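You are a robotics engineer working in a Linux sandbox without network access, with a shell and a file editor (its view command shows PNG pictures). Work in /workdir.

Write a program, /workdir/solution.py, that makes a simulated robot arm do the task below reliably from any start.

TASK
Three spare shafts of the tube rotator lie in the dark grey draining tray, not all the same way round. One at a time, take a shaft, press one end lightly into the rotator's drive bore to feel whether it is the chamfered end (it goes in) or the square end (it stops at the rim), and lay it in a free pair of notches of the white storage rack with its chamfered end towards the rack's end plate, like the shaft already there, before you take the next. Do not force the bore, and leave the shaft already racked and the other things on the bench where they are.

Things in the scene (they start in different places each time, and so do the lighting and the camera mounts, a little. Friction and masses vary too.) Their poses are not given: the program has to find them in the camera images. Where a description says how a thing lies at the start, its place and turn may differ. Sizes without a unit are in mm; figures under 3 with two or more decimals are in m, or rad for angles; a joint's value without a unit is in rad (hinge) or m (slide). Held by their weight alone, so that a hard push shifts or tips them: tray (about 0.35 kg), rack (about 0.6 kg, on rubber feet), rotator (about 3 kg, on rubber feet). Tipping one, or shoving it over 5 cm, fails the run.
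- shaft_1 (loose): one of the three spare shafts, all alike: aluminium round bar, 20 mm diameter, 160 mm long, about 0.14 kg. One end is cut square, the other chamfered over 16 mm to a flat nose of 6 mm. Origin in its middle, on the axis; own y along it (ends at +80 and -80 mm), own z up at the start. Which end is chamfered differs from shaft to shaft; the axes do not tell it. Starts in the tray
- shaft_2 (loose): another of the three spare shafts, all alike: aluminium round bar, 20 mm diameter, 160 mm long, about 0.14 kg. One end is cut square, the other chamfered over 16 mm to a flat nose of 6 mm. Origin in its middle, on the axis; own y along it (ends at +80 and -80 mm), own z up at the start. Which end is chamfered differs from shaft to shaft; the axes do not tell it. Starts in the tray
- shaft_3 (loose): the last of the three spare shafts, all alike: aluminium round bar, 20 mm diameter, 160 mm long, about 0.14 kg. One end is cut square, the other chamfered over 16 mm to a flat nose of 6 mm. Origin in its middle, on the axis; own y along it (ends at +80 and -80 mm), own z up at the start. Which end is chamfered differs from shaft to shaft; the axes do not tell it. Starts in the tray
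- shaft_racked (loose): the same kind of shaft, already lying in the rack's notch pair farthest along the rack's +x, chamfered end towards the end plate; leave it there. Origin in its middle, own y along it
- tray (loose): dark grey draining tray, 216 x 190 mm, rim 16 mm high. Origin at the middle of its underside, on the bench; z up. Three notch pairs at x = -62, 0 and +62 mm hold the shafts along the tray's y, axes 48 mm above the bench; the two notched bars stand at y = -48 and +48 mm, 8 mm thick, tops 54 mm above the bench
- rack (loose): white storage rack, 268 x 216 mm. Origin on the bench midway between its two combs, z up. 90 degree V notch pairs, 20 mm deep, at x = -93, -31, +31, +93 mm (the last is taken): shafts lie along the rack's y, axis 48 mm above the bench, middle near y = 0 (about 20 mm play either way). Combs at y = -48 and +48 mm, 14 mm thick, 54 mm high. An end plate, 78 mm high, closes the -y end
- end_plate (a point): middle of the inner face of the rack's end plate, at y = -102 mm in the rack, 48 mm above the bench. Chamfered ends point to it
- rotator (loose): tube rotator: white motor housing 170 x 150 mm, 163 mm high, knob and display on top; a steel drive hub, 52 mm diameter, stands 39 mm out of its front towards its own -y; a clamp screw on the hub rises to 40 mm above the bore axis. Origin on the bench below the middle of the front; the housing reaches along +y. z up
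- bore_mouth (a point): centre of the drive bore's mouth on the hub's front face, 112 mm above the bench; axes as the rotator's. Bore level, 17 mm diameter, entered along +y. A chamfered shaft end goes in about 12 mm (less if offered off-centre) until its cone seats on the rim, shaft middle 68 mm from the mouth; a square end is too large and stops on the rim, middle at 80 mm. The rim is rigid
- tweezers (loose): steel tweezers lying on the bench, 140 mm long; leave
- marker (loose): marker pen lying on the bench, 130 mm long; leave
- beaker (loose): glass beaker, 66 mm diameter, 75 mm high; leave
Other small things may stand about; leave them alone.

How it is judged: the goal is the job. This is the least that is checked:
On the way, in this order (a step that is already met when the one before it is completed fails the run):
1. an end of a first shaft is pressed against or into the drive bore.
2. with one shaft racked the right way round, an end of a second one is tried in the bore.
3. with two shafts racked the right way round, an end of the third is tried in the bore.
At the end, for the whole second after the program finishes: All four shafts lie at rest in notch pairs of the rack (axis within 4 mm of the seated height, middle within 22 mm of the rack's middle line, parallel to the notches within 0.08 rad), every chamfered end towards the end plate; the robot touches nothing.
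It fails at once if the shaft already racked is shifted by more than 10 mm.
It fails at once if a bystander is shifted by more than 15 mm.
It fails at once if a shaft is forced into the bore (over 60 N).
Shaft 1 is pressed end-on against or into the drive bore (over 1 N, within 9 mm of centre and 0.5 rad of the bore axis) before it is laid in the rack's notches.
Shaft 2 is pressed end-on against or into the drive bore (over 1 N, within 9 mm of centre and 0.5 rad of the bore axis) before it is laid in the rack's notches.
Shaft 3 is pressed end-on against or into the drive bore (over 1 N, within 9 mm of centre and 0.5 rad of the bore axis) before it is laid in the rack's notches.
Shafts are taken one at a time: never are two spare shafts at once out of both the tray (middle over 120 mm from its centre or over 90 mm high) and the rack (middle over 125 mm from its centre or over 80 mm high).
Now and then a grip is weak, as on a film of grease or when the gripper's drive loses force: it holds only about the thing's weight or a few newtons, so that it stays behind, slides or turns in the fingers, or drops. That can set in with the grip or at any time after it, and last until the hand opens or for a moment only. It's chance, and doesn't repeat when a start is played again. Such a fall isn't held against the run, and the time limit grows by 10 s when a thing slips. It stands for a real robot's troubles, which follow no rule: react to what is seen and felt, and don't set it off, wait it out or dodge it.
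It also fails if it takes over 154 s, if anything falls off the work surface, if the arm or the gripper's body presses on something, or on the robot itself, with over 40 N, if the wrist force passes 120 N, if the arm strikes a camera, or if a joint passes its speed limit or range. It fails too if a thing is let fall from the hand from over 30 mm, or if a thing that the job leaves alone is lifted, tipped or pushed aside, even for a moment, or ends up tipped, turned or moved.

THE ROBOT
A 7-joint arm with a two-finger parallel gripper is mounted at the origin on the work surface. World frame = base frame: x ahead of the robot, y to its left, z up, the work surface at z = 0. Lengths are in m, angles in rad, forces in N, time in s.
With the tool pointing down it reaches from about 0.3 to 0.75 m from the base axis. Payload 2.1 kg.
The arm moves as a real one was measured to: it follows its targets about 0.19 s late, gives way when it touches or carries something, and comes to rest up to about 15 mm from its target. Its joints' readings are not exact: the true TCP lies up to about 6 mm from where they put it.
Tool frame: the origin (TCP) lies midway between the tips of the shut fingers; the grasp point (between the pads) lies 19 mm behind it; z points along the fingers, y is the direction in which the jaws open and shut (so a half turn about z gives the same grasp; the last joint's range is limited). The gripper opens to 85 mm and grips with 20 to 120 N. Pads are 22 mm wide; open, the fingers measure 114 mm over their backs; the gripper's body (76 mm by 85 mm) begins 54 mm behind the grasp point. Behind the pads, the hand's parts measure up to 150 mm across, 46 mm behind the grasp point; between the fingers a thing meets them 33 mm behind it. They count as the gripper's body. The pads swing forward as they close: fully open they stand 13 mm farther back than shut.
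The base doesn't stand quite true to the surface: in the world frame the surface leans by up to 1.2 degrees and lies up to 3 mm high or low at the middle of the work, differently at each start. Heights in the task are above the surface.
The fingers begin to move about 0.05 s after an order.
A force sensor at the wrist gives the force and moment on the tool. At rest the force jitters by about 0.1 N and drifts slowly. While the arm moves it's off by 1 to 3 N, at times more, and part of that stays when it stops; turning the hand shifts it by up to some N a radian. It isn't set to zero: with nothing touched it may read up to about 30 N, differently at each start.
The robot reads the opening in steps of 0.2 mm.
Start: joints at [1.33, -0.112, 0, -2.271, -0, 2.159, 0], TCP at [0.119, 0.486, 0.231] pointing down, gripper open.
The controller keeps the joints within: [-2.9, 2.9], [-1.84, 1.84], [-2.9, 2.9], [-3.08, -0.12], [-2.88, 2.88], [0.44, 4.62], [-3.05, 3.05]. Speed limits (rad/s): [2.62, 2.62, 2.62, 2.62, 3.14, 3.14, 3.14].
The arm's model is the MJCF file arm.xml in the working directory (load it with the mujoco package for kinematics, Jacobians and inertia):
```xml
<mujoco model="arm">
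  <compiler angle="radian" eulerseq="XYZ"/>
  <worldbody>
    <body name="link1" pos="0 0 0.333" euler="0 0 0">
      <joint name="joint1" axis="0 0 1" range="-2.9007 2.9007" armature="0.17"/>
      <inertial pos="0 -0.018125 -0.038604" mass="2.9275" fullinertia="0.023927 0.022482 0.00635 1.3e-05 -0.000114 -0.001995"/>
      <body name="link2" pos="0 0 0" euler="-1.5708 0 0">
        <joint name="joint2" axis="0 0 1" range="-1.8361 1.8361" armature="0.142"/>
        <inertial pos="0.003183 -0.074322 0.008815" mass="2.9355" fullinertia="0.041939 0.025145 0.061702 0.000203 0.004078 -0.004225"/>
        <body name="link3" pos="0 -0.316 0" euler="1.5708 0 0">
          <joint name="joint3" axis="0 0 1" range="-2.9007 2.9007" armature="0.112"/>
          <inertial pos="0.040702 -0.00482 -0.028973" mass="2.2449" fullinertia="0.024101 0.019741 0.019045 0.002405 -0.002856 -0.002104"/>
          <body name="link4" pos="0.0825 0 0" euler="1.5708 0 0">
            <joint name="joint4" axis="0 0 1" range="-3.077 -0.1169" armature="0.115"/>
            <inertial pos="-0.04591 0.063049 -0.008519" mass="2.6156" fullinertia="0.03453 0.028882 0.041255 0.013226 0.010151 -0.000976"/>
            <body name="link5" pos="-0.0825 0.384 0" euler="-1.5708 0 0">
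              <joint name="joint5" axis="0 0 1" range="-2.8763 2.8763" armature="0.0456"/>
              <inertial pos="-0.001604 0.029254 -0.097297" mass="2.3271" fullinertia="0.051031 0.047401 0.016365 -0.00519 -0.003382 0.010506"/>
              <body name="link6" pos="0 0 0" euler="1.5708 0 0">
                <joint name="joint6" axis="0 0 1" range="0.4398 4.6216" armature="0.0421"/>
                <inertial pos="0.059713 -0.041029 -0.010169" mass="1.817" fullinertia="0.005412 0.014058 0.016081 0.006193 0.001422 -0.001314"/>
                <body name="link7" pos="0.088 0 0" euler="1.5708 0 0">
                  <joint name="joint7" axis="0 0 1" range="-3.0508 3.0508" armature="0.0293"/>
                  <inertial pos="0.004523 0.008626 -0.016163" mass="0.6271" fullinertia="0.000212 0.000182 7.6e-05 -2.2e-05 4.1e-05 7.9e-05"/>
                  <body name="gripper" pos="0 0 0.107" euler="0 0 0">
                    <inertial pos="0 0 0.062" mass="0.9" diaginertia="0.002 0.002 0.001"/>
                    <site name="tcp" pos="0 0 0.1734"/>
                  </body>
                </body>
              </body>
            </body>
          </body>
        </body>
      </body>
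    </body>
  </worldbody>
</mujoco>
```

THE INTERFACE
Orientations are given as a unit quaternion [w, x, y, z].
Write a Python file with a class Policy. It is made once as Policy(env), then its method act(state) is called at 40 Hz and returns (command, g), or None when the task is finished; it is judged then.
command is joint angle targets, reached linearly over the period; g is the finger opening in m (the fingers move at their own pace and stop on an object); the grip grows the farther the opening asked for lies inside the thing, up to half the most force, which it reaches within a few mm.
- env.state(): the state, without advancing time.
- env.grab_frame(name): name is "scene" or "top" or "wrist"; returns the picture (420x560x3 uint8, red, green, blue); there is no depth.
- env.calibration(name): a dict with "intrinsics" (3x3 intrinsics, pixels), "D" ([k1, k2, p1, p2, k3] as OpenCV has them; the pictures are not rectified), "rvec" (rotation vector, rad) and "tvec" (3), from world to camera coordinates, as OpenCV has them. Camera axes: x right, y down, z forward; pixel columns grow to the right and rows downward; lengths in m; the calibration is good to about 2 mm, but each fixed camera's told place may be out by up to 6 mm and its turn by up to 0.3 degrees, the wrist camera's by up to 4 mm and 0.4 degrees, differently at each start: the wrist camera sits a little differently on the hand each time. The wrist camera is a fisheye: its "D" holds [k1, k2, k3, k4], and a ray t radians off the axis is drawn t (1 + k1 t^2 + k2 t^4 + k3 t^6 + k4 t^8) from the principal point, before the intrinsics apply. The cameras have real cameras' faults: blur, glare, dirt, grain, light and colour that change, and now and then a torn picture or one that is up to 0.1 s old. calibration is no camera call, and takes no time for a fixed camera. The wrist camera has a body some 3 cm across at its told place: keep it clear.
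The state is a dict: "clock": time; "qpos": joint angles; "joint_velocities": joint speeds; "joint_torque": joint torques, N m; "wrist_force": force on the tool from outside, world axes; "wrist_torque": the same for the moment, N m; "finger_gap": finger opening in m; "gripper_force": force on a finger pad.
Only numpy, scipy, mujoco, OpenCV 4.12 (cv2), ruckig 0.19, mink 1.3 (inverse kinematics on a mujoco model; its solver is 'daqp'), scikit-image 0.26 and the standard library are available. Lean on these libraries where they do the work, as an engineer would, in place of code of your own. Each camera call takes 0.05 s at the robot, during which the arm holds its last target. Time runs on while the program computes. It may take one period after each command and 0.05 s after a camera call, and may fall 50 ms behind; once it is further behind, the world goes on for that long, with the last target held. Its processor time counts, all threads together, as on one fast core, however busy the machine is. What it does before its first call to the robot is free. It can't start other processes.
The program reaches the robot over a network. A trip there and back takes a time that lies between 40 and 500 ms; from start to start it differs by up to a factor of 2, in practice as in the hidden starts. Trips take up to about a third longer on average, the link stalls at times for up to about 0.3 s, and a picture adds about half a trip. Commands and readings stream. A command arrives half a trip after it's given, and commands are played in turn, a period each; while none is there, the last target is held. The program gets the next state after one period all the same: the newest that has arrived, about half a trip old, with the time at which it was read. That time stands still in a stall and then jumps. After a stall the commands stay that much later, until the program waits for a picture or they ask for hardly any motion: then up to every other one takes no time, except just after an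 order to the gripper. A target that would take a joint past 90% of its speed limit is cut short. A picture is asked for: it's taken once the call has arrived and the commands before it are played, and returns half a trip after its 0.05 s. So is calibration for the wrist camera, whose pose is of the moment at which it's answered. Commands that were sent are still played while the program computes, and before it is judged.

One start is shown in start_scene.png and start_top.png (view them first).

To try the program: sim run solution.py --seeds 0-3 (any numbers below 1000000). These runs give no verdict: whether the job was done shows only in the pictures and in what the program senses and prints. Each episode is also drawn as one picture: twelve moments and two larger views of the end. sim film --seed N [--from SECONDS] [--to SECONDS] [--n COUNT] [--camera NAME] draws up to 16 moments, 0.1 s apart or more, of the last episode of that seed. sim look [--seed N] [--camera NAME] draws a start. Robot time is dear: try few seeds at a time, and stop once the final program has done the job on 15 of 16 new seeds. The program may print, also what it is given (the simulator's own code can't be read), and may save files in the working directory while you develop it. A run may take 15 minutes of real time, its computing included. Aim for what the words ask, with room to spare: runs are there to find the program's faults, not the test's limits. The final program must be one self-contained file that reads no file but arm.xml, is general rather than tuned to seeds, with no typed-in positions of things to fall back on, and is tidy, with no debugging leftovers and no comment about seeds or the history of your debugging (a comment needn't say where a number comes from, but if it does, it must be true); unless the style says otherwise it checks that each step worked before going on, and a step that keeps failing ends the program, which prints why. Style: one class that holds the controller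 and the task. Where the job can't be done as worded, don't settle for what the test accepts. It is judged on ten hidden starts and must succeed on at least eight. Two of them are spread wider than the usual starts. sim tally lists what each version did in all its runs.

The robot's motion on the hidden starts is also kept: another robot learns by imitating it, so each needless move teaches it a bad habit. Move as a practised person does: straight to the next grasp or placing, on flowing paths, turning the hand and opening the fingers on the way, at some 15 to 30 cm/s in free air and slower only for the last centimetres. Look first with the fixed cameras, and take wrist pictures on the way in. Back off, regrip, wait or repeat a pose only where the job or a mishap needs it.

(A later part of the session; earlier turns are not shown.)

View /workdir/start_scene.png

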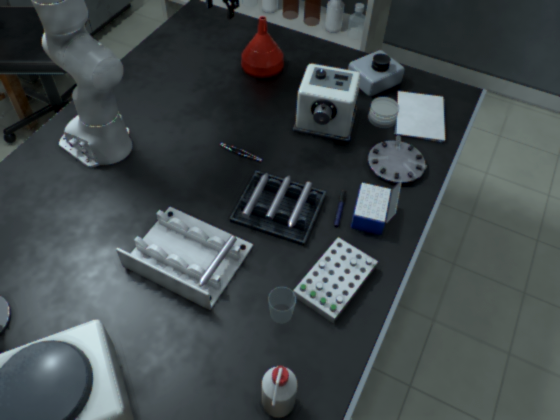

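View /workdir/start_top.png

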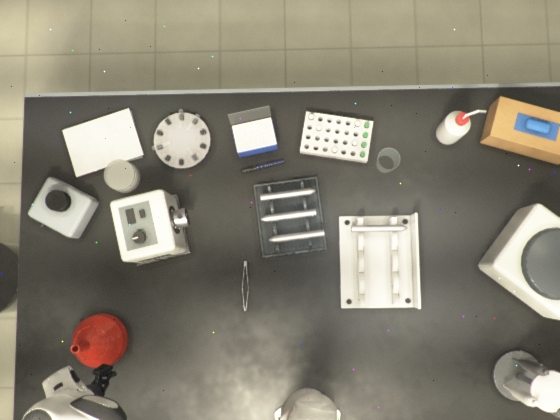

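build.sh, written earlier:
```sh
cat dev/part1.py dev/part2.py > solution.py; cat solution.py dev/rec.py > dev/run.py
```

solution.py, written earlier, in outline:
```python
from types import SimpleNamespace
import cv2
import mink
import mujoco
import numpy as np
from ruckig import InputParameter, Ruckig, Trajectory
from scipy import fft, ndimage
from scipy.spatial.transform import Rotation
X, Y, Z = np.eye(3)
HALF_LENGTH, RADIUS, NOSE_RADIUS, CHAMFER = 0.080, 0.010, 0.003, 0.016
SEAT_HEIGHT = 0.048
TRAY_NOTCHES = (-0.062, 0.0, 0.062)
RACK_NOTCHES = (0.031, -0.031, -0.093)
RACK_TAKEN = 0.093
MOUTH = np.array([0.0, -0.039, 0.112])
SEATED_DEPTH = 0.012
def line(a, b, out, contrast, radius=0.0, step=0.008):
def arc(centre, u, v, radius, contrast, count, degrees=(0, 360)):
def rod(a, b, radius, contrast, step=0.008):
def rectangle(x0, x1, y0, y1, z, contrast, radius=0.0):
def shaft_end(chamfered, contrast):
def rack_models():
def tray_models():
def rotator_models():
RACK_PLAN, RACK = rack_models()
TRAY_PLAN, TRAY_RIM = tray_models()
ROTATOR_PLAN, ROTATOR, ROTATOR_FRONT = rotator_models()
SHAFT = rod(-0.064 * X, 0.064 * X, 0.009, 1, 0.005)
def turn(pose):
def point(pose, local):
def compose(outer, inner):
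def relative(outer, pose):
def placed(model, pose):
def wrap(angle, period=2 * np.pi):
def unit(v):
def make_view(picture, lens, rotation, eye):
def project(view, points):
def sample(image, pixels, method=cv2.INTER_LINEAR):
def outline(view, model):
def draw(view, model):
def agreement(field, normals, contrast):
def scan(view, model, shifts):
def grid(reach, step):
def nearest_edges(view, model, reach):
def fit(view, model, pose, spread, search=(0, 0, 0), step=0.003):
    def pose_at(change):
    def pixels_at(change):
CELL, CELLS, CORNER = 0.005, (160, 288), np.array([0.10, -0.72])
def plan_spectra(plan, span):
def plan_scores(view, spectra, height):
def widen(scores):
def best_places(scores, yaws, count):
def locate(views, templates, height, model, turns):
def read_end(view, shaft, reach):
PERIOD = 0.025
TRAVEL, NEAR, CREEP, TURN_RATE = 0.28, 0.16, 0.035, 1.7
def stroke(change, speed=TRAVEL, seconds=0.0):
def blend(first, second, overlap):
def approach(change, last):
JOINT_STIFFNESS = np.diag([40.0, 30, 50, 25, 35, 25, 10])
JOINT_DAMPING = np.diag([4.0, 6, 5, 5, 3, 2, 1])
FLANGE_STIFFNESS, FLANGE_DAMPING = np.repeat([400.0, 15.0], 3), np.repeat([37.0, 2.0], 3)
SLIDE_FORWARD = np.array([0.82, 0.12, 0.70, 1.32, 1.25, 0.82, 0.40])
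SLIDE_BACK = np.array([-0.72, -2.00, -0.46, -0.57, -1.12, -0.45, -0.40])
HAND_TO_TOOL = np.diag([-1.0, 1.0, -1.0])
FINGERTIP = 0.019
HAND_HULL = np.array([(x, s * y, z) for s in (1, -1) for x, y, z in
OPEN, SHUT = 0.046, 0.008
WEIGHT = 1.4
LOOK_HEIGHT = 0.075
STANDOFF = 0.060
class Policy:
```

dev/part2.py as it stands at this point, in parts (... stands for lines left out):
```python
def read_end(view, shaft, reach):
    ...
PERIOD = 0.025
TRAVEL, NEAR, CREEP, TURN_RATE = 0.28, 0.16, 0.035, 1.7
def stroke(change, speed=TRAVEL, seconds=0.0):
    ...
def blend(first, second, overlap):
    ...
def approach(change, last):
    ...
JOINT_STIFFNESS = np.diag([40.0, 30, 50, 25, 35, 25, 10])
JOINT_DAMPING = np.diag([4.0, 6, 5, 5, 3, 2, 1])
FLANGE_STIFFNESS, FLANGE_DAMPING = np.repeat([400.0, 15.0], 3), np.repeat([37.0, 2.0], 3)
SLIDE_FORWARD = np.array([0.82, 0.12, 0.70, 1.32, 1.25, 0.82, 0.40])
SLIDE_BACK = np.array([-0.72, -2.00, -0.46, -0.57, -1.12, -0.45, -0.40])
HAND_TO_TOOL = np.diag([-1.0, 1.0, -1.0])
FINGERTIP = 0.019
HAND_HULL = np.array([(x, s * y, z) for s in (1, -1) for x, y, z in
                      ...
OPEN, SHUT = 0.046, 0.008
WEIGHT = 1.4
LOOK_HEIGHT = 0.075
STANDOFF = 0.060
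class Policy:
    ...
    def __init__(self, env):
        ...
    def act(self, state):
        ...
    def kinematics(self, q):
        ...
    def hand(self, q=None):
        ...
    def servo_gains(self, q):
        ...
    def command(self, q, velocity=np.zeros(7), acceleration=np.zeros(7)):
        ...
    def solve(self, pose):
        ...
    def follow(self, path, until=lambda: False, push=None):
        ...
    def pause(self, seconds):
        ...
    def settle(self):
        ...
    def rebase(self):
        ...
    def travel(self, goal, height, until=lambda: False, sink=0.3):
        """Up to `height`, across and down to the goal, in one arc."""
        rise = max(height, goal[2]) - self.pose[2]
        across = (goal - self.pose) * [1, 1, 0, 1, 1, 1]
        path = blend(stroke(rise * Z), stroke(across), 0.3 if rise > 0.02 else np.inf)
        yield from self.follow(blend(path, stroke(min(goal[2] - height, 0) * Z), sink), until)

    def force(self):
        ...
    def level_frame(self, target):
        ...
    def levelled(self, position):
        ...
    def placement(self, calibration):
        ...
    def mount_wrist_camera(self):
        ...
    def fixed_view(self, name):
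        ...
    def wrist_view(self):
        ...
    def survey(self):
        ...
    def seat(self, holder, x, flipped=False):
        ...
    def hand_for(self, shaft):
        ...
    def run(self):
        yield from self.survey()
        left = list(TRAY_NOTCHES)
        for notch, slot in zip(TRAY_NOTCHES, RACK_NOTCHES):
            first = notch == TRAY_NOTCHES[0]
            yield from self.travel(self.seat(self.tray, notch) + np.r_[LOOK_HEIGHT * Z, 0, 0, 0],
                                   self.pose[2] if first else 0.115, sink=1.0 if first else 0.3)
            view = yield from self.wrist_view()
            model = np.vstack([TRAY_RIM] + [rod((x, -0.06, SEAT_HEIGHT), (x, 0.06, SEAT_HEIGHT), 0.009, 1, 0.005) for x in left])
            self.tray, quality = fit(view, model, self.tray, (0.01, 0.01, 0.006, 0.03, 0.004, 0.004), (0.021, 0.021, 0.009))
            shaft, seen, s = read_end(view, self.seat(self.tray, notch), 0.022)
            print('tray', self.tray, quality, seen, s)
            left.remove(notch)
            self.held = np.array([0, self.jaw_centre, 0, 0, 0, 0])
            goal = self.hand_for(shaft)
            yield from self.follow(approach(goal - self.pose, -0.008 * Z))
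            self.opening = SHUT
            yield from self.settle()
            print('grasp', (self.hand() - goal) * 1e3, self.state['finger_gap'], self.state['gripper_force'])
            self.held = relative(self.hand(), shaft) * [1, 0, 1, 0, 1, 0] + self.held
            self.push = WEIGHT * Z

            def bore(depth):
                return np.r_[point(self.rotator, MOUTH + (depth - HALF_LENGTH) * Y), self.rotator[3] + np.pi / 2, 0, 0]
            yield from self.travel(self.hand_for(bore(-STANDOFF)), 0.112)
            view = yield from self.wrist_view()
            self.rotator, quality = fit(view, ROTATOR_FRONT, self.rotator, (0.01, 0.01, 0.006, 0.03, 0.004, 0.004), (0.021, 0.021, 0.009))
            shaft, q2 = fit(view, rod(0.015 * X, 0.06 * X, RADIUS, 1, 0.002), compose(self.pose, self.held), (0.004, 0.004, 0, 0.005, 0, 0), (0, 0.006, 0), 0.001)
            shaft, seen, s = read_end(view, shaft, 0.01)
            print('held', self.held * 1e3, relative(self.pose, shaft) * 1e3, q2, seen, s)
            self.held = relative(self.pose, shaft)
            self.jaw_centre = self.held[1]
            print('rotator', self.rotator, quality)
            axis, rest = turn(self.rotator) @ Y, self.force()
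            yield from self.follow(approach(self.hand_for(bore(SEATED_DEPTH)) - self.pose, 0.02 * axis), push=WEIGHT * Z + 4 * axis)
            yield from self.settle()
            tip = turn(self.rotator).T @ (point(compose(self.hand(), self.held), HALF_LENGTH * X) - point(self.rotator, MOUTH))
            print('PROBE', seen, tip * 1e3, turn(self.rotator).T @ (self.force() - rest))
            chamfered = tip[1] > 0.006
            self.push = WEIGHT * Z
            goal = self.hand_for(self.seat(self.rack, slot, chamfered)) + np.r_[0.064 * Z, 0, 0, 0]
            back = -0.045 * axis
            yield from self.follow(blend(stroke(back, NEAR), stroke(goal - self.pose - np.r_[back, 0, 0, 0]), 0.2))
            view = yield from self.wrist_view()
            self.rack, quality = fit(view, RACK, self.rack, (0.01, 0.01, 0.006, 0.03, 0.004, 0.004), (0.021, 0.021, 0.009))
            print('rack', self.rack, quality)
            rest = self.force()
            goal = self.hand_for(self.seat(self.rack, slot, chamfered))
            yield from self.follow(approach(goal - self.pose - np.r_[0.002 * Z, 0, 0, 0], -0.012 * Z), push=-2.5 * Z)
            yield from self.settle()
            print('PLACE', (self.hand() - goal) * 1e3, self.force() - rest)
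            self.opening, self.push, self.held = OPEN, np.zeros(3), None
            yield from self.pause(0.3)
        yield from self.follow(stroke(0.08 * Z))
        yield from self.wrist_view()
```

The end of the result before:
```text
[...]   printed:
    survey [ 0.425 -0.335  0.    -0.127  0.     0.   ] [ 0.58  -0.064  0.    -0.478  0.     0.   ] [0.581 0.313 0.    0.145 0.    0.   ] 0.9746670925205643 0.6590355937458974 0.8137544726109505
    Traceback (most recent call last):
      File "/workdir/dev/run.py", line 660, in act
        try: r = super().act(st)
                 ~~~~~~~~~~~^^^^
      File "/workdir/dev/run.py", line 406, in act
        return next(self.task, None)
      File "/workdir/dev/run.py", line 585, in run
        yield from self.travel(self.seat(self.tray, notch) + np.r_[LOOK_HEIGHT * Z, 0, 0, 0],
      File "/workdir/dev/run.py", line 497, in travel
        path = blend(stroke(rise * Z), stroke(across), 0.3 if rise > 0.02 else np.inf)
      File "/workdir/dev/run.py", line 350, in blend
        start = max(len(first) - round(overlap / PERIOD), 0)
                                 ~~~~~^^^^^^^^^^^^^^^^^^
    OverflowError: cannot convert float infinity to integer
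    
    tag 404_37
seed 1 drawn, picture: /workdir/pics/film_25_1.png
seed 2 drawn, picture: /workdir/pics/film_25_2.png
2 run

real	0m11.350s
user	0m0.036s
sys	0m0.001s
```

```bash
cd /workdir; sed -i 's/else np.inf)/else 1.0)/' dev/part2.py; sh dev/build.sh; time sim run dev/run.py --seeds 1-2
```

```text
seed 1: ran (57.97 s, 0.32 s of it while the program computed)
  peaks (forces smoothed over 0.04 s; joint_speed as a share of its limit): {'wrist_N': 10.55, 'joint_speed': 0.68}
  printed:
    survey [ 0.459 -0.318  0.     0.017  0.     0.   ] [ 0.576 -0.072  0.     0.008  0.     0.   ] [ 0.432  0.227  0.    -0.041  0.     0.   ] 0.9884542375536888 0.7636310378303116 0.8375166812010044
    tray [ 0.579 -0.087  0.004  0.006  0.001 -0.   ] 0.4553548112479968 True [0.574 0.676]
    grasp [ 0.078  0.164  1.491  0.218 -0.604 -1.911] 0.018117 58.48764359951019
    held [-0.164  0.    -1.491  0.     0.605  0.   ] [-0.618  3.121 -1.502  0.225  0.605  0.   ] 0.22029850311006985 True [0.284 0.473]
    rotator [ 0.434  0.217  0.001 -0.046 -0.001 -0.   ] 0.591356641822657
    PROBE True [0.613 9.143 2.204] [-1.045 -4.17   2.398]
    rack [ 0.465 -0.328  0.002  0.007 -0.    -0.001] 0.6569109069456633
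    PLACE [1.054 1.49  2.525 1.85  0.162 4.978] [-3.622  1.285  8.264]
    tray [ 0.575 -0.088  0.003  0.005  0.001 -0.001] 0.4151893678919429 True [0.639 0.754]
    grasp [-0.284  0.582  1.085 -0.375 -1.222  0.453] 0.023973 0.0
    held [-0.586  3.121 -1.086  0.     1.222  0.   ] [-2.204  3.594 -1.086  0.181  1.223  0.   ] 0.3399777909673429 True [0.231 0.527]
    rotator [ 0.434  0.217  0.    -0.049 -0.002 -0.   ] 0.5617236760828355
    PROBE True [0.163 8.577 1.835] [-0.819 -5.474  2.683]
    rack [ 0.465 -0.328  0.003  0.007  0.    -0.001] 0.630985043592198
    PLACE [1.339 1.786 0.557 1.325 0.82  4.341] [-2.3    0.623  7.105]
    tray [ 0.573 -0.088  0.003  0.003  0.001 -0.001] 0.4194728451829788 True [0.652 0.771]
    grasp [-1.018  0.943  1.11  -0.527 -1.119  0.385] 0.021411 0.6726321391761303
    held [-0.948  3.594 -1.11   0.     1.12   0.   ] [ 1.594  3.579 -1.113 -0.035  1.119 -0.   ] 0.37554427085990033 True [0.305 0.589]
    rotator [ 0.434  0.217  0.    -0.048 -0.003 -0.   ] 0.5724211115480373
    PROBE True [-0.08   0.992 -0.297] [ 0.125 -9.257  1.236]
    rack [ 0.457 -0.334  0.001  0.007  0.    -0.001] 0.5980826430653342
    PLACE [ 1.924  0.348  1.441  1.331  2.436 -4.615] [-1.761  1.166  6.255]
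    tag 392_20
seed 2: ran (58.55 s, 0.37 s of it while the program computed)
  peaks (forces smoothed over 0.04 s; joint_speed as a share of its limit): {'wrist_N': 11.15, 'joint_speed': 0.69}
  printed:
    survey [ 0.425 -0.335  0.    -0.127  0.     0.   ] [ 0.58  -0.064  0.    -0.478  0.     0.   ] [0.581 0.313 0.    0.145 0.    0.   ] 0.9746670925205643 0.6590355937458974 0.8137544726109505
    tray [ 0.577 -0.076  0.002 -0.485 -0.001 -0.   ] 0.5104884253053218 True [0.676 0.814]
    grasp [-1.034 -0.068  0.898  0.243  0.68   2.131] 0.020130000000000002 0.2111671445891261
    held [ 0.543  0.    -0.896  0.    -0.681  0.   ] [ 2.772  0.375 -0.895 -0.112 -0.681  0.   ] 0.6244303381759728 True [0.749 0.953]
    rotator [ 0.582  0.304 -0.002  0.132  0.     0.   ] 0.5531193450370075
    PROBE True [-0.124 13.261  2.719] [-1.255 -3.111  2.539]
    rack [ 0.42  -0.338 -0.    -0.137  0.    -0.001] 0.7288645480067392
    PLACE [ 2.197  0.776  3.063  0.759 -0.365  5.999] [-3.819  2.884 10.887]
    tray [ 0.577 -0.076  0.001 -0.487 -0.002 -0.001] 0.586233933474396 True [0.66 0.8 ]
    grasp [-0.887 -0.258  1.91   0.603 -0.13   2.746] 0.0183 58.48392605781555
    held [ 0.643  0.375 -1.909  0.     0.128  0.   ] [ 2.738  0.304 -1.908 -0.217  0.128 -0.   ] 0.7510851021023299 True [0.738 0.951]
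    rotator [ 0.582  0.304 -0.002  0.132  0.     0.001] 0.548300461871242
    PROBE True [-0.594 14.091  1.331] [-0.49  -1.886  0.227]
    rack [ 0.422 -0.338  0.003 -0.138  0.    -0.002] 0.6644970194503381
    PLACE [ 0.564  1.301 -0.401 -0.906  1.41   1.413] [-2.857  1.816  7.019]
    tray [ 0.577 -0.075  0.    -0.487 -0.001 -0.001] 0.5519894061876433 True [0.665 0.772]
    grasp [-1.382  0.266  0.906  0.874 -0.515  2.268] 0.025254 0.0
    held [ 0.41   0.304 -0.904  0.     0.513  0.   ] [ 2.048  0.369 -0.903  0.071  0.514  0.   ] 0.7486028240203295 False [0.94 0.89]
    rotator [ 0.582  0.304 -0.002  0.132  0.001  0.001] 0.5502332204690855
    PROBE False [-0.908  0.368  0.061] [-0.334 -8.708  0.48 ]
    rack [ 0.42  -0.347 -0.001 -0.137  0.    -0.002] 0.6117326635976332
    PLACE [ 0.774  0.856  0.677  2.005  0.643 -1.179] [-5.9    3.569 10.443]
    tag 404_37
seed 1 drawn, picture: /workdir/pics/film_27_1.png
seed 2 drawn, picture: /workdir/pics/film_27_2.png
2 run

real	1m32.682s
user	0m0.032s
sys	0m0.004s
```

View /workdir/pics/film_27_1.png

```bash
cd /workdir; cat > dev/lib.py <<'E'
import sys,glob,pickle,time;sys.path[:0]=['dev','.']
from solution import *
import solution as S
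np.set_printoptions(precision=2,suppress=True,linewidth=200)
def V(p):
    v=make_view(p['im'],p['lens'],p['rotation'],p['eye']);v.clear=p['clear'];v.im=p['im'];return v
def over(v,models,s=2,g=.75):
    im=cv2.resize((255*(v.im[...,::-1]/255)**g).astype('u1'),None,fx=s,fy=s,interpolation=cv2.INTER_CUBIC)
    for m in models:
        p,n,seen=draw(v,m)
        for a in p[seen]: cv2.circle(im,tuple(np.round(((a+.5)*s-.5)*8).astype(int).tolist()),6,(0,0,255),-1,cv2.LINE_AA,3)
    return im
def mont(ims,n): 
    ims=list(ims)
    while len(ims)%n: ims.append(ims[0]*0)
    return np.vstack([np.hstack(ims[i:i+n]) for i in range(0,len(ims),n)])
def load(t): return pickle.load(open('data/r_%s.pkl'%t,'rb'))
E
cat > dev/show.py <<'E'
from lib import *
ims=[]
for t in sys.argv[1:]:
    for p in load(t)['pics']:
        if p['kind']=='wrist':
            im=over(V(p),[],1.5);cv2.drawContours(im,cv2.findContours(cv2.resize(p['clear'],im.shape[1::-1]),1,2)[0],-1,(0,255,0));ims.append(im[:480,210:630])
cv2.imwrite('pics/a.png',mont(ims,5))
E
python dev/show.py 392_20 404_37
```

View /workdir/pics/a.png

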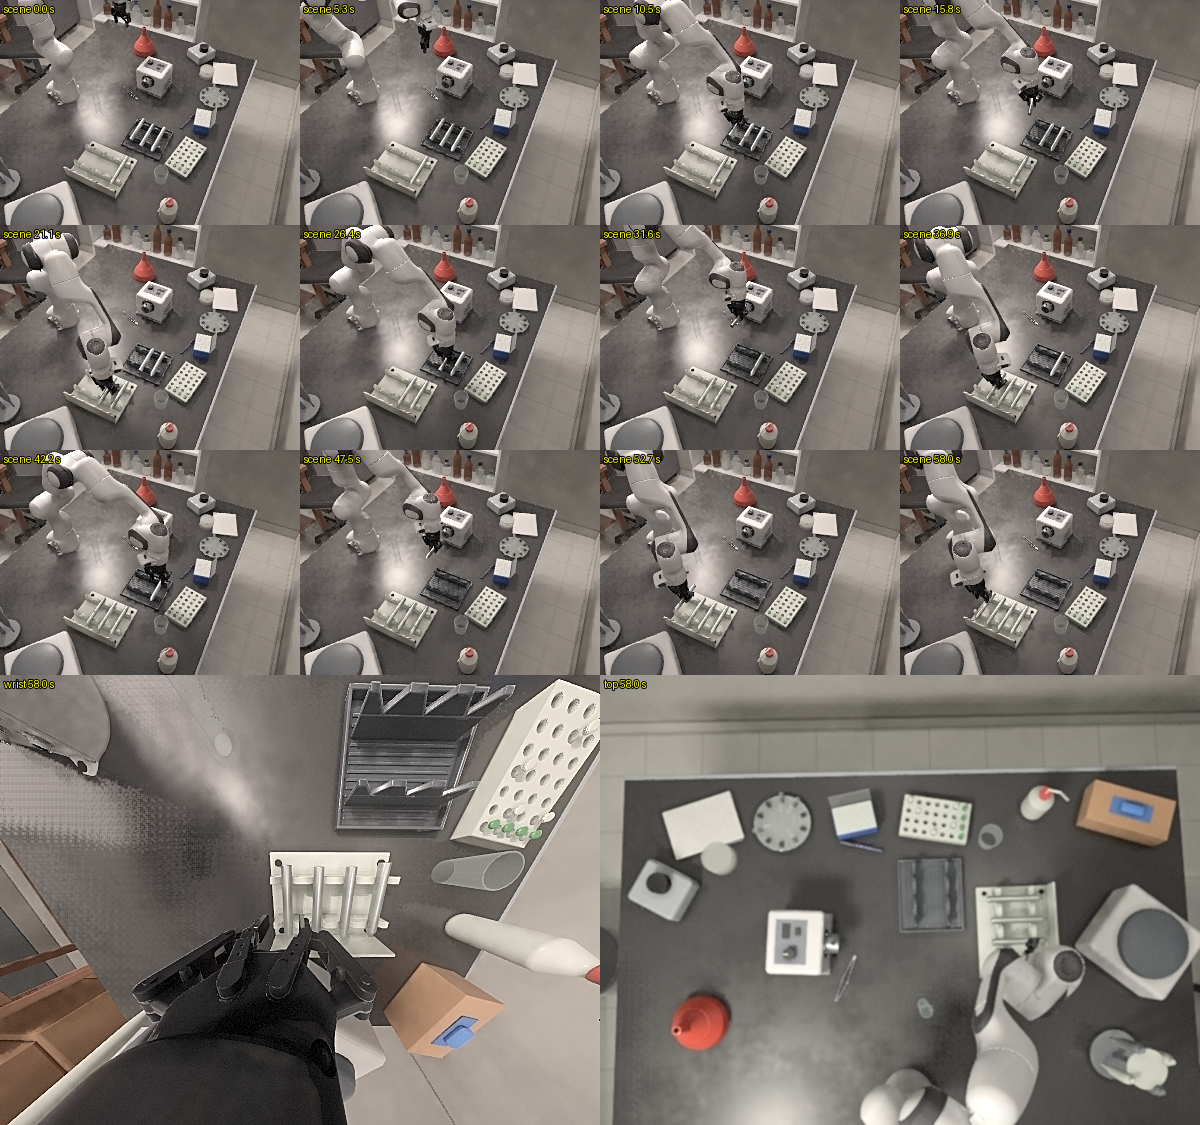

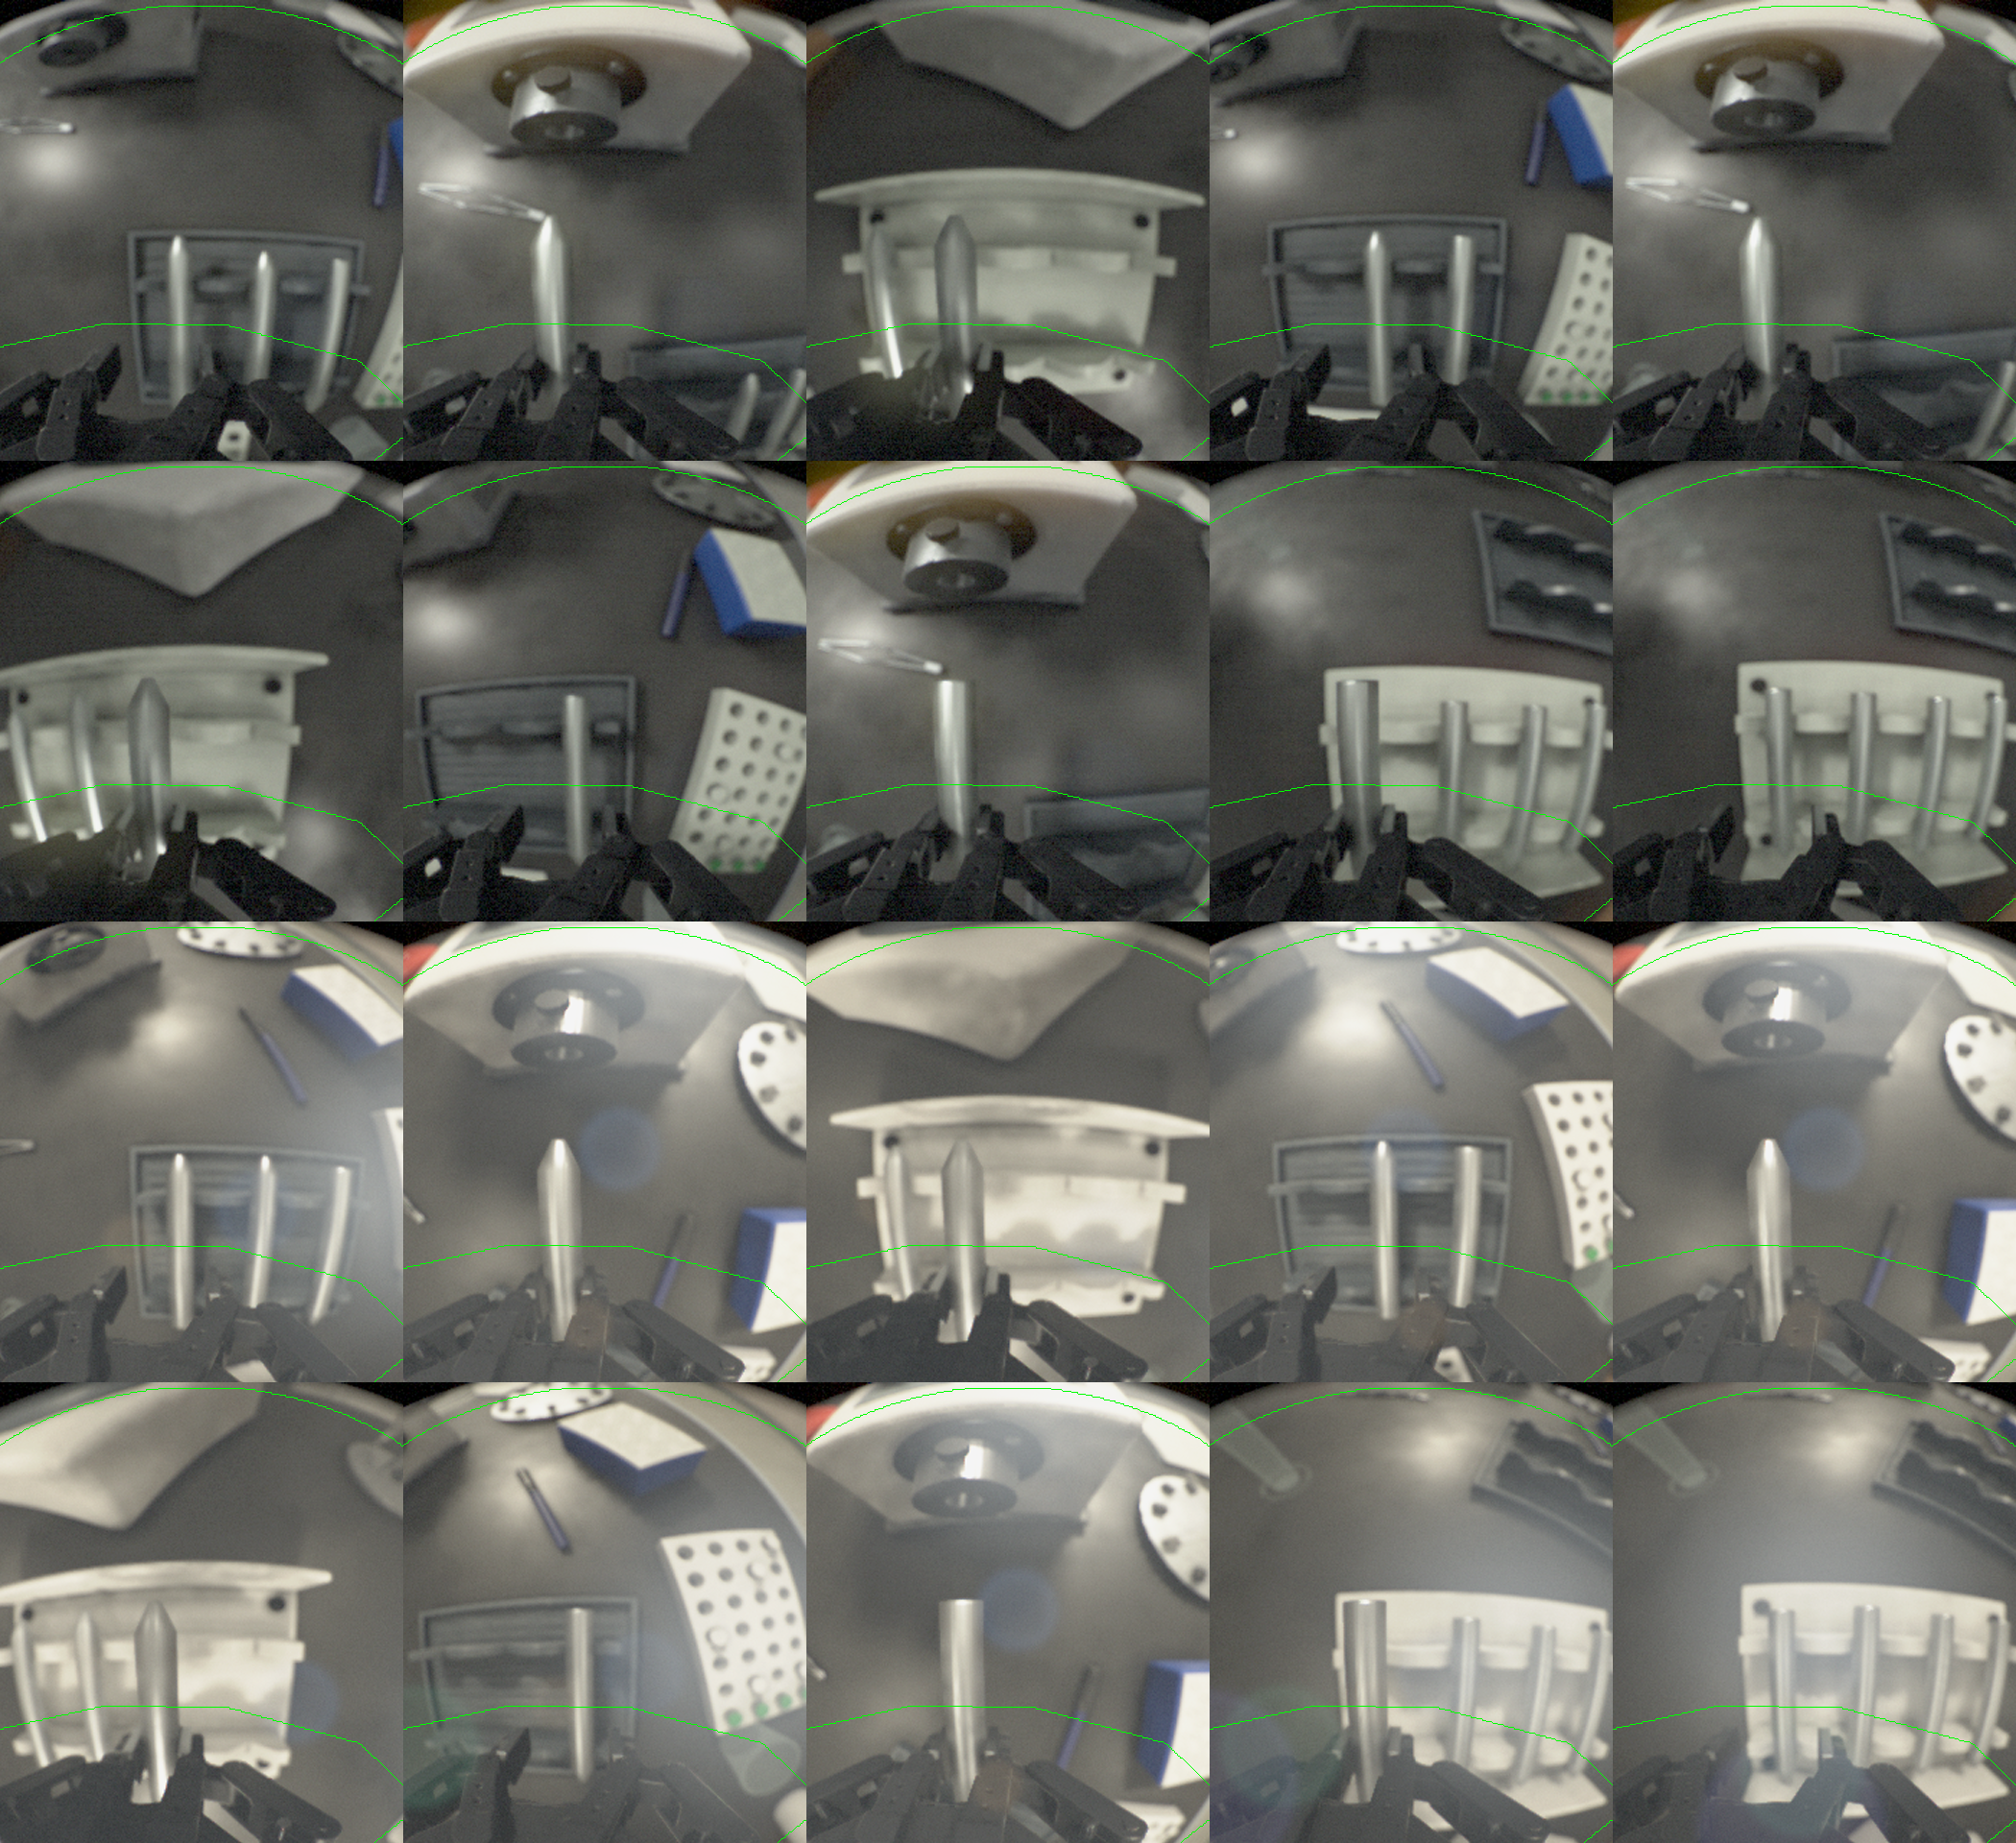

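```bash
cd /workdir; sed -i 's/            self.opening = SHUT/            self.opening = SHUT\n            yield from self.pause(0.3)/; s/push=-2.5 \* Z/push=-1.0 * Z/' dev/part2.py; sh dev/build.sh; sim run dev/run.py --seeds 3-8 | grep -v drawn | cut -c1-150;  cat > dev/t1.py <<'E'
from lib import *
L=load('392_20')['log'];g=np.array([l[1][1] for l in L])
for i in np.flatnonzero(np.diff(g))[:2]:
    print([ '%.2f %.1f %.0f'%(l[0]['clock']-L[i][0]['clock'],l[0]['finger_gap']*1e3,l[0]['gripper_force']) for l in L[i+10:i+60:2]])
print(np.percentile([l[3] for l in L],[50,90,99,100])*1e3)
E
python dev/t1.py
```

```text
seed 3: ran (56.94 s, 0.3 s of it while the program computed)
  peaks (forces smoothed over 0.04 s; joint_speed as a share of its limit): {'wrist_N': 12.15, 'joint_speed': 0.68}
  printed:
    survey [ 0.419 -0.329  0.    -0.085  0.     0.   ] [ 0.559 -0.037  0.     0.416  0.     0.   ] [ 0.498  0.359  0.    -0.115  0.     0.   ] 0.98976
    tray [ 0.561 -0.038  0.002  0.416  0.001 -0.   ] 0.4810956194451074 True [0.68  0.737]
    grasp [ 0.324 -0.422  1.589 -0.451  1.581 -1.625] 0.018117 58.5126006603241
    held [ 0.519  0.    -1.588  0.    -1.582  0.   ] [ 2.976  4.141 -1.594  0.889 -1.579 -0.001] 0.4527194633196091 False [0.532 0.504]
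    rotator [ 0.5    0.366 -0.003 -0.121  0.001 -0.   ] 0.6889174252553771
    PROBE False [-3.529 11.554  3.853] [-1.735 -4.335  3.364]
    rack [ 0.419 -0.329 -0.    -0.092 -0.    -0.001] 0.721795450000302
    PLACE [ 4.171 -0.479  2.895  2.046 -2.973 10.042] [-0.229  0.956  5.432]
    tray [ 0.559 -0.039  0.     0.409  0.002 -0.001] 0.5058976980098053 False [0.682 0.673]
    grasp [-0.617  0.316  1.18   1.198 -0.092 -0.477] 0.018117 58.555229902267456
    held [-0.531  4.141 -1.178  0.     0.093  0.   ] [ 9.121  1.253 -1.168  0.008  0.093  0.   ] 0.4651965718028075 False [0.654 0.636]
    rotator [ 0.5    0.366 -0.003 -0.121  0.001 -0.001] 0.6820692370600088
    PROBE False [ 0.5   -5.831  1.538] [ -0.786 -12.099   3.605]
    rack [ 0.41  -0.328 -0.013 -0.095  0.    -0.002] 0.7036260245270493
    PLACE [  7.408  -0.812  13.467   0.466   6.79  -15.803] [-1.666  2.35  13.188]
    tray [ 0.559 -0.039  0.001  0.41   0.001 -0.001] 0.475335968290377 True [0.654 0.747]
    grasp [-0.309 -0.654  1.291  1.612 -0.398 -0.694] 0.019398 13.957865238189697
    held [ 0.477  1.253 -1.291  0.     0.399  0.   ] [ 5.481  1.454 -1.293  0.015  0.399  0.   ] 0.006956277445440959 True [0.102 0.199]
    rotator [ 0.5    0.366 -0.003 -0.121  0.002 -0.001] 0.6720507566155303
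    PROBE True [-0.551 17.925  5.25 ] [ 0.018 -0.084 -0.258]
    rack [ 0.418 -0.33  -0.009 -0.079  0.    -0.002] 0.7023899555118275
    PLACE [ 0.192  1.492 -1.019  0.141  2.382  0.412] [-0.366  0.049  0.375]
    tag 417_21
seed 4: ran (57.97 s, 0.33 s of it while the program computed)
  peaks (forces smoothed over 0.04 s; joint_speed as a share of its limit): {'wrist_N': 10.7, 'joint_speed': 0.65}
  printed:
    survey [ 0.479 -0.337  0.    -0.082  0.     0.   ] [ 0.518  0.044  0.    -0.391  0.     0.   ] [0.488 0.356 0.    0.141 0.    0.   ] 0.96141889080
    tray [ 0.527  0.038  0.004 -0.39   0.    -0.   ] 0.5485350809100072 True [0.833 0.913]
    grasp [-1.209 -1.195  0.988  0.806  0.999  1.979] 0.0183 58.40064525604248
    held [ 1.565  0.    -0.985  0.    -1.001  0.   ] [ 3.175  0.238 -0.984  0.28  -1.001 -0.001] 0.48425942173133435 True [0.606 0.843]
    rotator [0.497 0.35  0.    0.139 0.    0.   ] 0.7817359683044255
    PROBE True [ 0.444 12.647  3.395] [-1.54  -3.464  2.074]
    rack [ 0.487 -0.343  0.002 -0.086 -0.    -0.001] 0.73621460359809
    PLACE [0.809 1.4   3.841 2.172 0.188 3.347] [-4.655  2.271  7.809]
    tray [ 0.526  0.038  0.002 -0.392  0.001 -0.001] 0.5996987655964889 True [0.807 0.912]
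    grasp [-1.017 -0.678  1.037  0.25  -0.391  2.113] 0.0183 58.430811166763306
    held [ 1.015  0.238 -1.036  0.     0.391  0.   ] [ 3.316  0.729 -1.038 -0.287  0.391  0.   ] 0.5753047809337386 True [0.569 0.809]
    rotator [ 0.497  0.35  -0.001  0.141  0.001 -0.   ] 0.7870554961333525
    PROBE True [-0.012 13.13   2.29 ] [-1.408 -3.182  2.218]
    rack [ 0.487 -0.343  0.003 -0.087 -0.    -0.001] 0.7096330670478012
    PLACE [1.383 1.416 1.025 2.105 0.264 4.588] [-2.451  1.768  6.022]
    tray [ 0.525  0.038  0.002 -0.394  0.    -0.001] 0.50400835225209 False [0.891 0.868]
    grasp [-1.237 -0.869  1.171  0.493 -0.259  2.315] 0.0183 58.44699740409851
    held [ 1.277  0.729 -1.171  0.     0.258  0.   ] [ 3.214  1.175 -1.173 -0.051  0.258  0.   ] 0.5212020437382583 False [0.787 0.714]
    rotator [ 0.497  0.35  -0.001  0.14   0.001 -0.001] 0.816958782149764
    PROBE False [-0.871  0.393 -0.237] [-0.348 -8.649  0.577]
    rack [ 0.484 -0.343 -0.001 -0.084 -0.    -0.001] 0.6011736062505708
    PLACE [ 2.284  0.469  2.648  2.071  2.734 -6.038] [-3.479  2.972  8.832]
    tag 393_8
seed 5: ran (54.47 s, 0.33 s of it while the program computed)
  peaks (forces smoothed over 0.04 s; joint_speed as a share of its limit): {'wrist_N': 14.76, 'joint_speed': 0.71}
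  printed:
    survey [ 0.453 -0.286  0.    -0.132  0.     0.   ] [0.492 0.046 0.    0.14  0.    0.   ] [ 0.532  0.32   0.    -0.415  0.     0.   ] 0.98507784681
    tray [ 0.5    0.044 -0.     0.139 -0.001 -0.   ] 0.6192732863247891 True [0.691 0.764]
    grasp [-0.075 -0.832  1.377 -0.145 -0.44  -0.375] 0.0183 58.43602180480957
    held [ 0.813  0.    -1.377  0.     0.439  0.   ] [ 1.291 -0.405 -1.376 -0.149  0.439 -0.   ] 0.24200449473021018 True [0.224 0.581]
    rotator [ 0.538  0.323 -0.003 -0.421 -0.    -0.   ] 0.5909774698299667
    PROBE True [-0.311  0.132 -1.344] [-0.485 -9.581  1.482]
    rack [ 0.456 -0.289 -0.003 -0.145  0.    -0.001] 0.8706476686166619
    PLACE [ 1.53  -0.631  3.569  2.643  2.779 -5.789] [-3.925  1.798  8.639]
    tray [ 0.499  0.044 -0.001  0.137 -0.    -0.001] 0.5206186591385212 True [0.634 0.725]
    grasp [-0.113 -0.064  1.355  0.576 -0.552 -0.881] 0.0183 58.47462058067322
    held [ 0.047 -0.405 -1.355  0.     0.552  0.   ] [ 1.001  5.337 -1.379 -0.126  0.552  0.   ] 0.41888680294835456 False [0.347 0.338]
    rotator [ 0.538  0.323 -0.003 -0.423 -0.001 -0.   ] 0.602535626531147
    PROBE False [-4.886 -9.679  0.874] [ -2.451 -12.841   4.338]
    rack [ 0.456 -0.289 -0.003 -0.143  0.    -0.002] 0.798787015682952
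    PLACE [-2.274  0.238  5.161 -0.219 -0.847  2.504] [-2.973 -0.06   5.088]
    tray [ 0.498  0.044 -0.     0.132 -0.    -0.001] 0.5893972945623757 True [0.638 0.749]
    grasp [-0.996 -0.435  1.343  0.611 -0.146  1.123] 0.0183 58.549450635910034
    held [ 0.302  5.337 -1.348  0.     0.145  0.   ] [ 0.567 -0.555 -1.321 -0.486  0.143  0.001] 0.39659894717756944 True [0.24  0.489]
    rotator [ 0.539  0.323 -0.003 -0.417 -0.002 -0.001] 0.5786973239898654
    PROBE True [-0.175  9.938  2.461] [ 0.207 -4.806  1.822]
    rack [ 0.457 -0.289  0.014 -0.144 -0.001 -0.002] 0.5891996248312359
    PLACE [-1.928  1.258 -3.943 -0.685  4.014 -4.296] [0.723 0.536 0.5  ]
    tag 401_33
seed 6: ran (50.42 s, 0.31 s of it while the program computed)
  peaks (forces smoothed over 0.04 s; joint_speed as a share of its limit): {'wrist_N': 15.09, 'joint_speed': 0.69}
  printed:
    survey [ 0.497 -0.255  0.     0.019  0.     0.   ] [0.495 0.057 0.    0.076 0.    0.   ] [0.587 0.247 0.    0.336 0.    0.   ] 0.9304252796121338 
    tray [ 0.502  0.051  0.009  0.072  0.    -0.   ] 0.42645618139234165 True [0.493 0.647]
    grasp [-0.625 -0.386  1.453  0.679 -0.015  0.074] 0.017934 58.50757420063019
    held [ 0.339  0.    -1.453  0.     0.014  0.   ] [ 2.187 -1.877 -1.456 -0.62   0.015 -0.001] 0.33390951156057574 True [0.354 0.612]
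    rotator [ 0.594  0.241  0.007  0.326 -0.    -0.   ] 0.3445283582639053
    PROBE True [ 0.43  -0.235 -0.349] [-0.306 -9.17   0.316]
    rack [ 0.499 -0.259  0.006  0.013  0.    -0.   ] 0.8403801951638764
    PLACE [ 2.83   0.138  9.696  4.331  4.257 -8.108] [-1.994  1.36   8.072]
    tray [ 0.501  0.051  0.008  0.069  0.001 -0.   ] 0.40391564971415733 True [0.635 0.653]
    grasp [-0.081 -0.874  1.33   1.365  0.318 -0.682] 0.018117 58.5019451379776
    held [ 0.864 -1.877 -1.331  0.    -0.317  0.   ] [ 1.138 -0.408 -1.331 -0.356 -0.317 -0.001] 0.48594410170952723 True [0.529 0.586]
    rotator [ 0.594  0.241  0.005  0.321 -0.    -0.   ] 0.49242908314577705
    PROBE True [ 0.387  1.062 -0.454] [-0.135 -8.27   0.443]
    rack [ 0.493 -0.257 -0.004  0.011  0.    -0.001] 0.6748535362786485
    PLACE [  7.107  -0.469  12.343   4.515   9.244 -19.379] [-3.082  2.639 13.859]
    tray [ 0.499  0.051  0.007  0.072  0.003 -0.001] 0.4015704811300786 True [0.48  0.738]
    grasp [-0.269 -0.495  1.454  1.035  0.53  -0.027] 0.018117 58.48090052604675
    held [ 0.475 -0.408 -1.454  0.    -0.53   0.   ] [ 3.779  0.045 -1.452  0.116 -0.53   0.   ] 0.34189980303126455 True [0.44  0.688]
    rotator [ 0.594  0.241  0.005  0.318 -0.    -0.001] 0.4965987278104064
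    PROBE True [-0.19  13.108  1.224] [-1.987 -2.696  1.636]
    rack [ 0.497 -0.259 -0.003  0.008  0.    -0.001] 0.5642372665361778
    PLACE [ 3.377 -1.047  9.899  1.899 -3.602 10.257] [-5.196  2.034 13.863]
    tag 430_7
seed 7: ran (56.48 s, 0.29 s of it while the program computed)
  peaks (forces smoothed over 0.04 s; joint_speed as a share of its limit): {'wrist_N': 10.37, 'joint_speed': 0.64}
  printed:
    survey [ 0.436 -0.344  0.     0.181  0.     0.   ] [0.563 0.022 0.    0.015 0.    0.   ] [0.522 0.388 0.    0.409 0.    0.   ] 0.9935137670072329 
    tray [ 0.567  0.014  0.005  0.018 -0.001 -0.   ] 0.48254819569816787 True [0.708 0.862]
    grasp [ 0.221 -0.041  2.027  0.705 -0.246 -0.363] 0.018117 58.50481152534485
    held [ 0.045  0.    -2.027  0.     0.247  0.   ] [-1.492  2.044 -2.026  0.142  0.247  0.   ] 0.4682312485759415 True [0.67 0.8 ]
    rotator [ 0.526  0.383  0.001  0.396 -0.    -0.   ] 0.7750303812908915
    PROBE True [0.584 7.146 3.351] [-1.757 -5.117  3.764]
    rack [ 0.437 -0.347  0.002  0.179  0.    -0.001] 0.7203480816970601
    PLACE [ 2.4    0.834  3.822  1.584 -2.12   6.085] [-2.107  1.17   6.169]
    tray [ 0.565  0.013  0.003  0.014 -0.002 -0.001] 0.45683575814738037 True [0.75  0.803]
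    grasp [-0.59  -0.734  1.158  1.241 -0.318  0.659] 0.018117 58.48500609397888
    held [ 0.727  2.044 -1.159  0.     0.317  0.   ] [ 1.991  2.358 -1.159 -0.105  0.317 -0.   ] 0.5504754595702387 True [0.784 0.824]
    rotator [ 0.526  0.384  0.     0.396 -0.001 -0.   ] 0.7573624628358948
    PROBE True [-0.858  0.459  0.23 ] [-0.479 -8.157  0.625]
    rack [ 0.435 -0.351  0.002  0.171  0.    -0.001] 0.7016829359344733
    PLACE [ 1.341  0.38   1.791  0.931  3.629 -3.185] [-1.82   0.793  4.349]
    tray [ 0.564  0.013  0.003  0.01  -0.003 -0.001] 0.508929769112094 True [0.726 0.842]
    grasp [-0.745 -0.314  1.859  1.558  1.108  0.489] 0.018117 58.4944224357605
    held [ 0.311  2.358 -1.86   0.    -1.108  0.   ] [-2.481  2.403 -1.862 -0.019 -1.108  0.   ] 0.6052674667074592 True [0.767 0.817]
    rotator [ 0.526  0.383  0.     0.395 -0.001 -0.   ] 0.7580268027199925
    PROBE True [0.318 6.02  2.253] [-0.96  -6.048  1.013]
    rack [ 0.437 -0.349 -0.009  0.175  0.001 -0.001] 0.6745609996907873
    PLACE [ 3.312  0.775 11.923  2.414 -3.754  6.435] [-3.487  2.196 11.095]
    tag 388_11
seed 8: ran (55.16 s, 0.28 s of it while the program computed)
  peaks (forces smoothed over 0.04 s; joint_speed as a share of its limit): {'wrist_N': 8.37, 'joint_speed': 0.7}
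  printed:
    survey [ 0.457 -0.347  0.    -0.003  0.     0.   ] [ 0.56   0.002  0.    -0.072  0.     0.   ] [ 0.423  0.221  0.    -0.291  0.     0.   ] 0.98384
    tray [ 0.558  0.001  0.003 -0.078  0.    -0.   ] 0.5189452026791577 True [0.752 0.898]
    grasp [-0.149 -0.289  1.845  0.733 -0.122 -1.09 ] 0.018117 58.50053429603577
    held [ 0.299  0.    -1.845  0.     0.123  0.   ] [ 8.566 -3.98  -1.832 -0.059  0.123  0.   ] 0.26197807143789653 True [0.55  0.582]
    rotator [ 0.419  0.224  0.    -0.298 -0.    -0.   ] 0.7069616783172105
    PROBE True [ 2.985 14.544  3.599] [ 1.539 -1.007 -0.337]
    rack [ 0.455 -0.346  0.002 -0.012 -0.    -0.001] 0.7125580831616861
    PLACE [-1.373 -0.176  4.39  -1.005  1.687 -2.06 ] [-3.337  0.194  5.73 ]
    tray [ 0.556  0.001  0.002 -0.083  0.002 -0.   ] 0.5383447383082148 True [0.858 0.894]
    grasp [-0.153 -0.584  1.449  1.352  0.007 -0.688] 0.018117 58.434335589408875
    held [ 0.59  -3.98  -1.452  0.    -0.006  0.   ] [ 6.575 -3.515 -1.454  0.063 -0.005 -0.   ] 0.4026888548807741 False [0.487 0.466]
    rotator [ 0.419  0.224 -0.    -0.297 -0.    -0.001] 0.7432051147496996
    PROBE False [-0.325  3.793 -1.204] [-0.22  -8.392  0.976]
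    rack [ 0.452 -0.35   0.001 -0.013 -0.001 -0.002] 0.8335092969310643
    PLACE [  5.222  -0.529   4.054   3.61    7.034 -11.619] [ 2.987 -0.379  3.563]
    tray [ 0.55   0.002  0.002 -0.085  0.003 -0.   ] 0.5828887831225846 True [0.758 0.918]
    grasp [-0.263 -0.11   1.531  1.089 -0.163 -0.827] 0.0183 58.48371505737305
    held [ 0.128 -3.515 -1.534  0.     0.164  0.   ] [ 5.175 -1.412 -1.543  0.137  0.164 -0.   ] 0.22764775675360785 True [0.426 0.496]
    rotator [ 0.419  0.224 -0.    -0.297 -0.    -0.001] 0.7507918579021472
    PROBE True [ 1.849 14.84   2.847] [ 1.14  -1.043 -1.327]
    rack [ 0.455 -0.346  0.003 -0.008 -0.001 -0.002] 0.5813750571495918
    PLACE [-0.457  2.032 -1.061  0.766  3.448 -0.465] [-3.194  0.496  5.771]
    tag 424_30
6 run
['0.42 45.9 0', '0.47 45.9 0', '0.53 45.9 0', '0.58 45.9 0', '0.63 45.9 0', '0.68 45.9 0', '0.73 45.9 0', '0.80 45.9 0', '0.85 42.5 0', '0.90 35.1 0', '0.95 27.8 3', '0.99 21.4 1', '1.00 20.3 1', '1.05 18.1 58', '1.10 18.1 59', '1.15 18.1 58', '1.20 18.1 58', '1.29 18.1 58', '1.34 18.1 58', '1.39 18.1 58', '1.44 18.1 58', '1.49 18.1 58', '1.54 18.1 58', '1.59 18.1 58', '1.64 18.1 58']
['0.22 18.1 59', '0.27 18.1 59', '0.32 18.1 59', '0.36 18.1 59', '0.41 18.1 59', '0.46 18.1 59', '0.51 18.1 59', '0.56 18.1 59', '0.57 18.1 59', '0.62 18.1 59', '0.67 18.1 59', '0.72 20.5 0', '0.77 27.6 0', '0.93 45.9 0', '0.98 45.9 0', '1.03 45.9 0', '1.08 45.9 0', '1.13 45.9 0', '1.18 45.9 0', '1.23 45.9 0', '1.28 45.9 0', '1.32 45.9 0', '1.38 45.9 0', '1.43 45.9 0', '1.48 45.9 0']
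[  0.     0.76   1.45 302.66]
```

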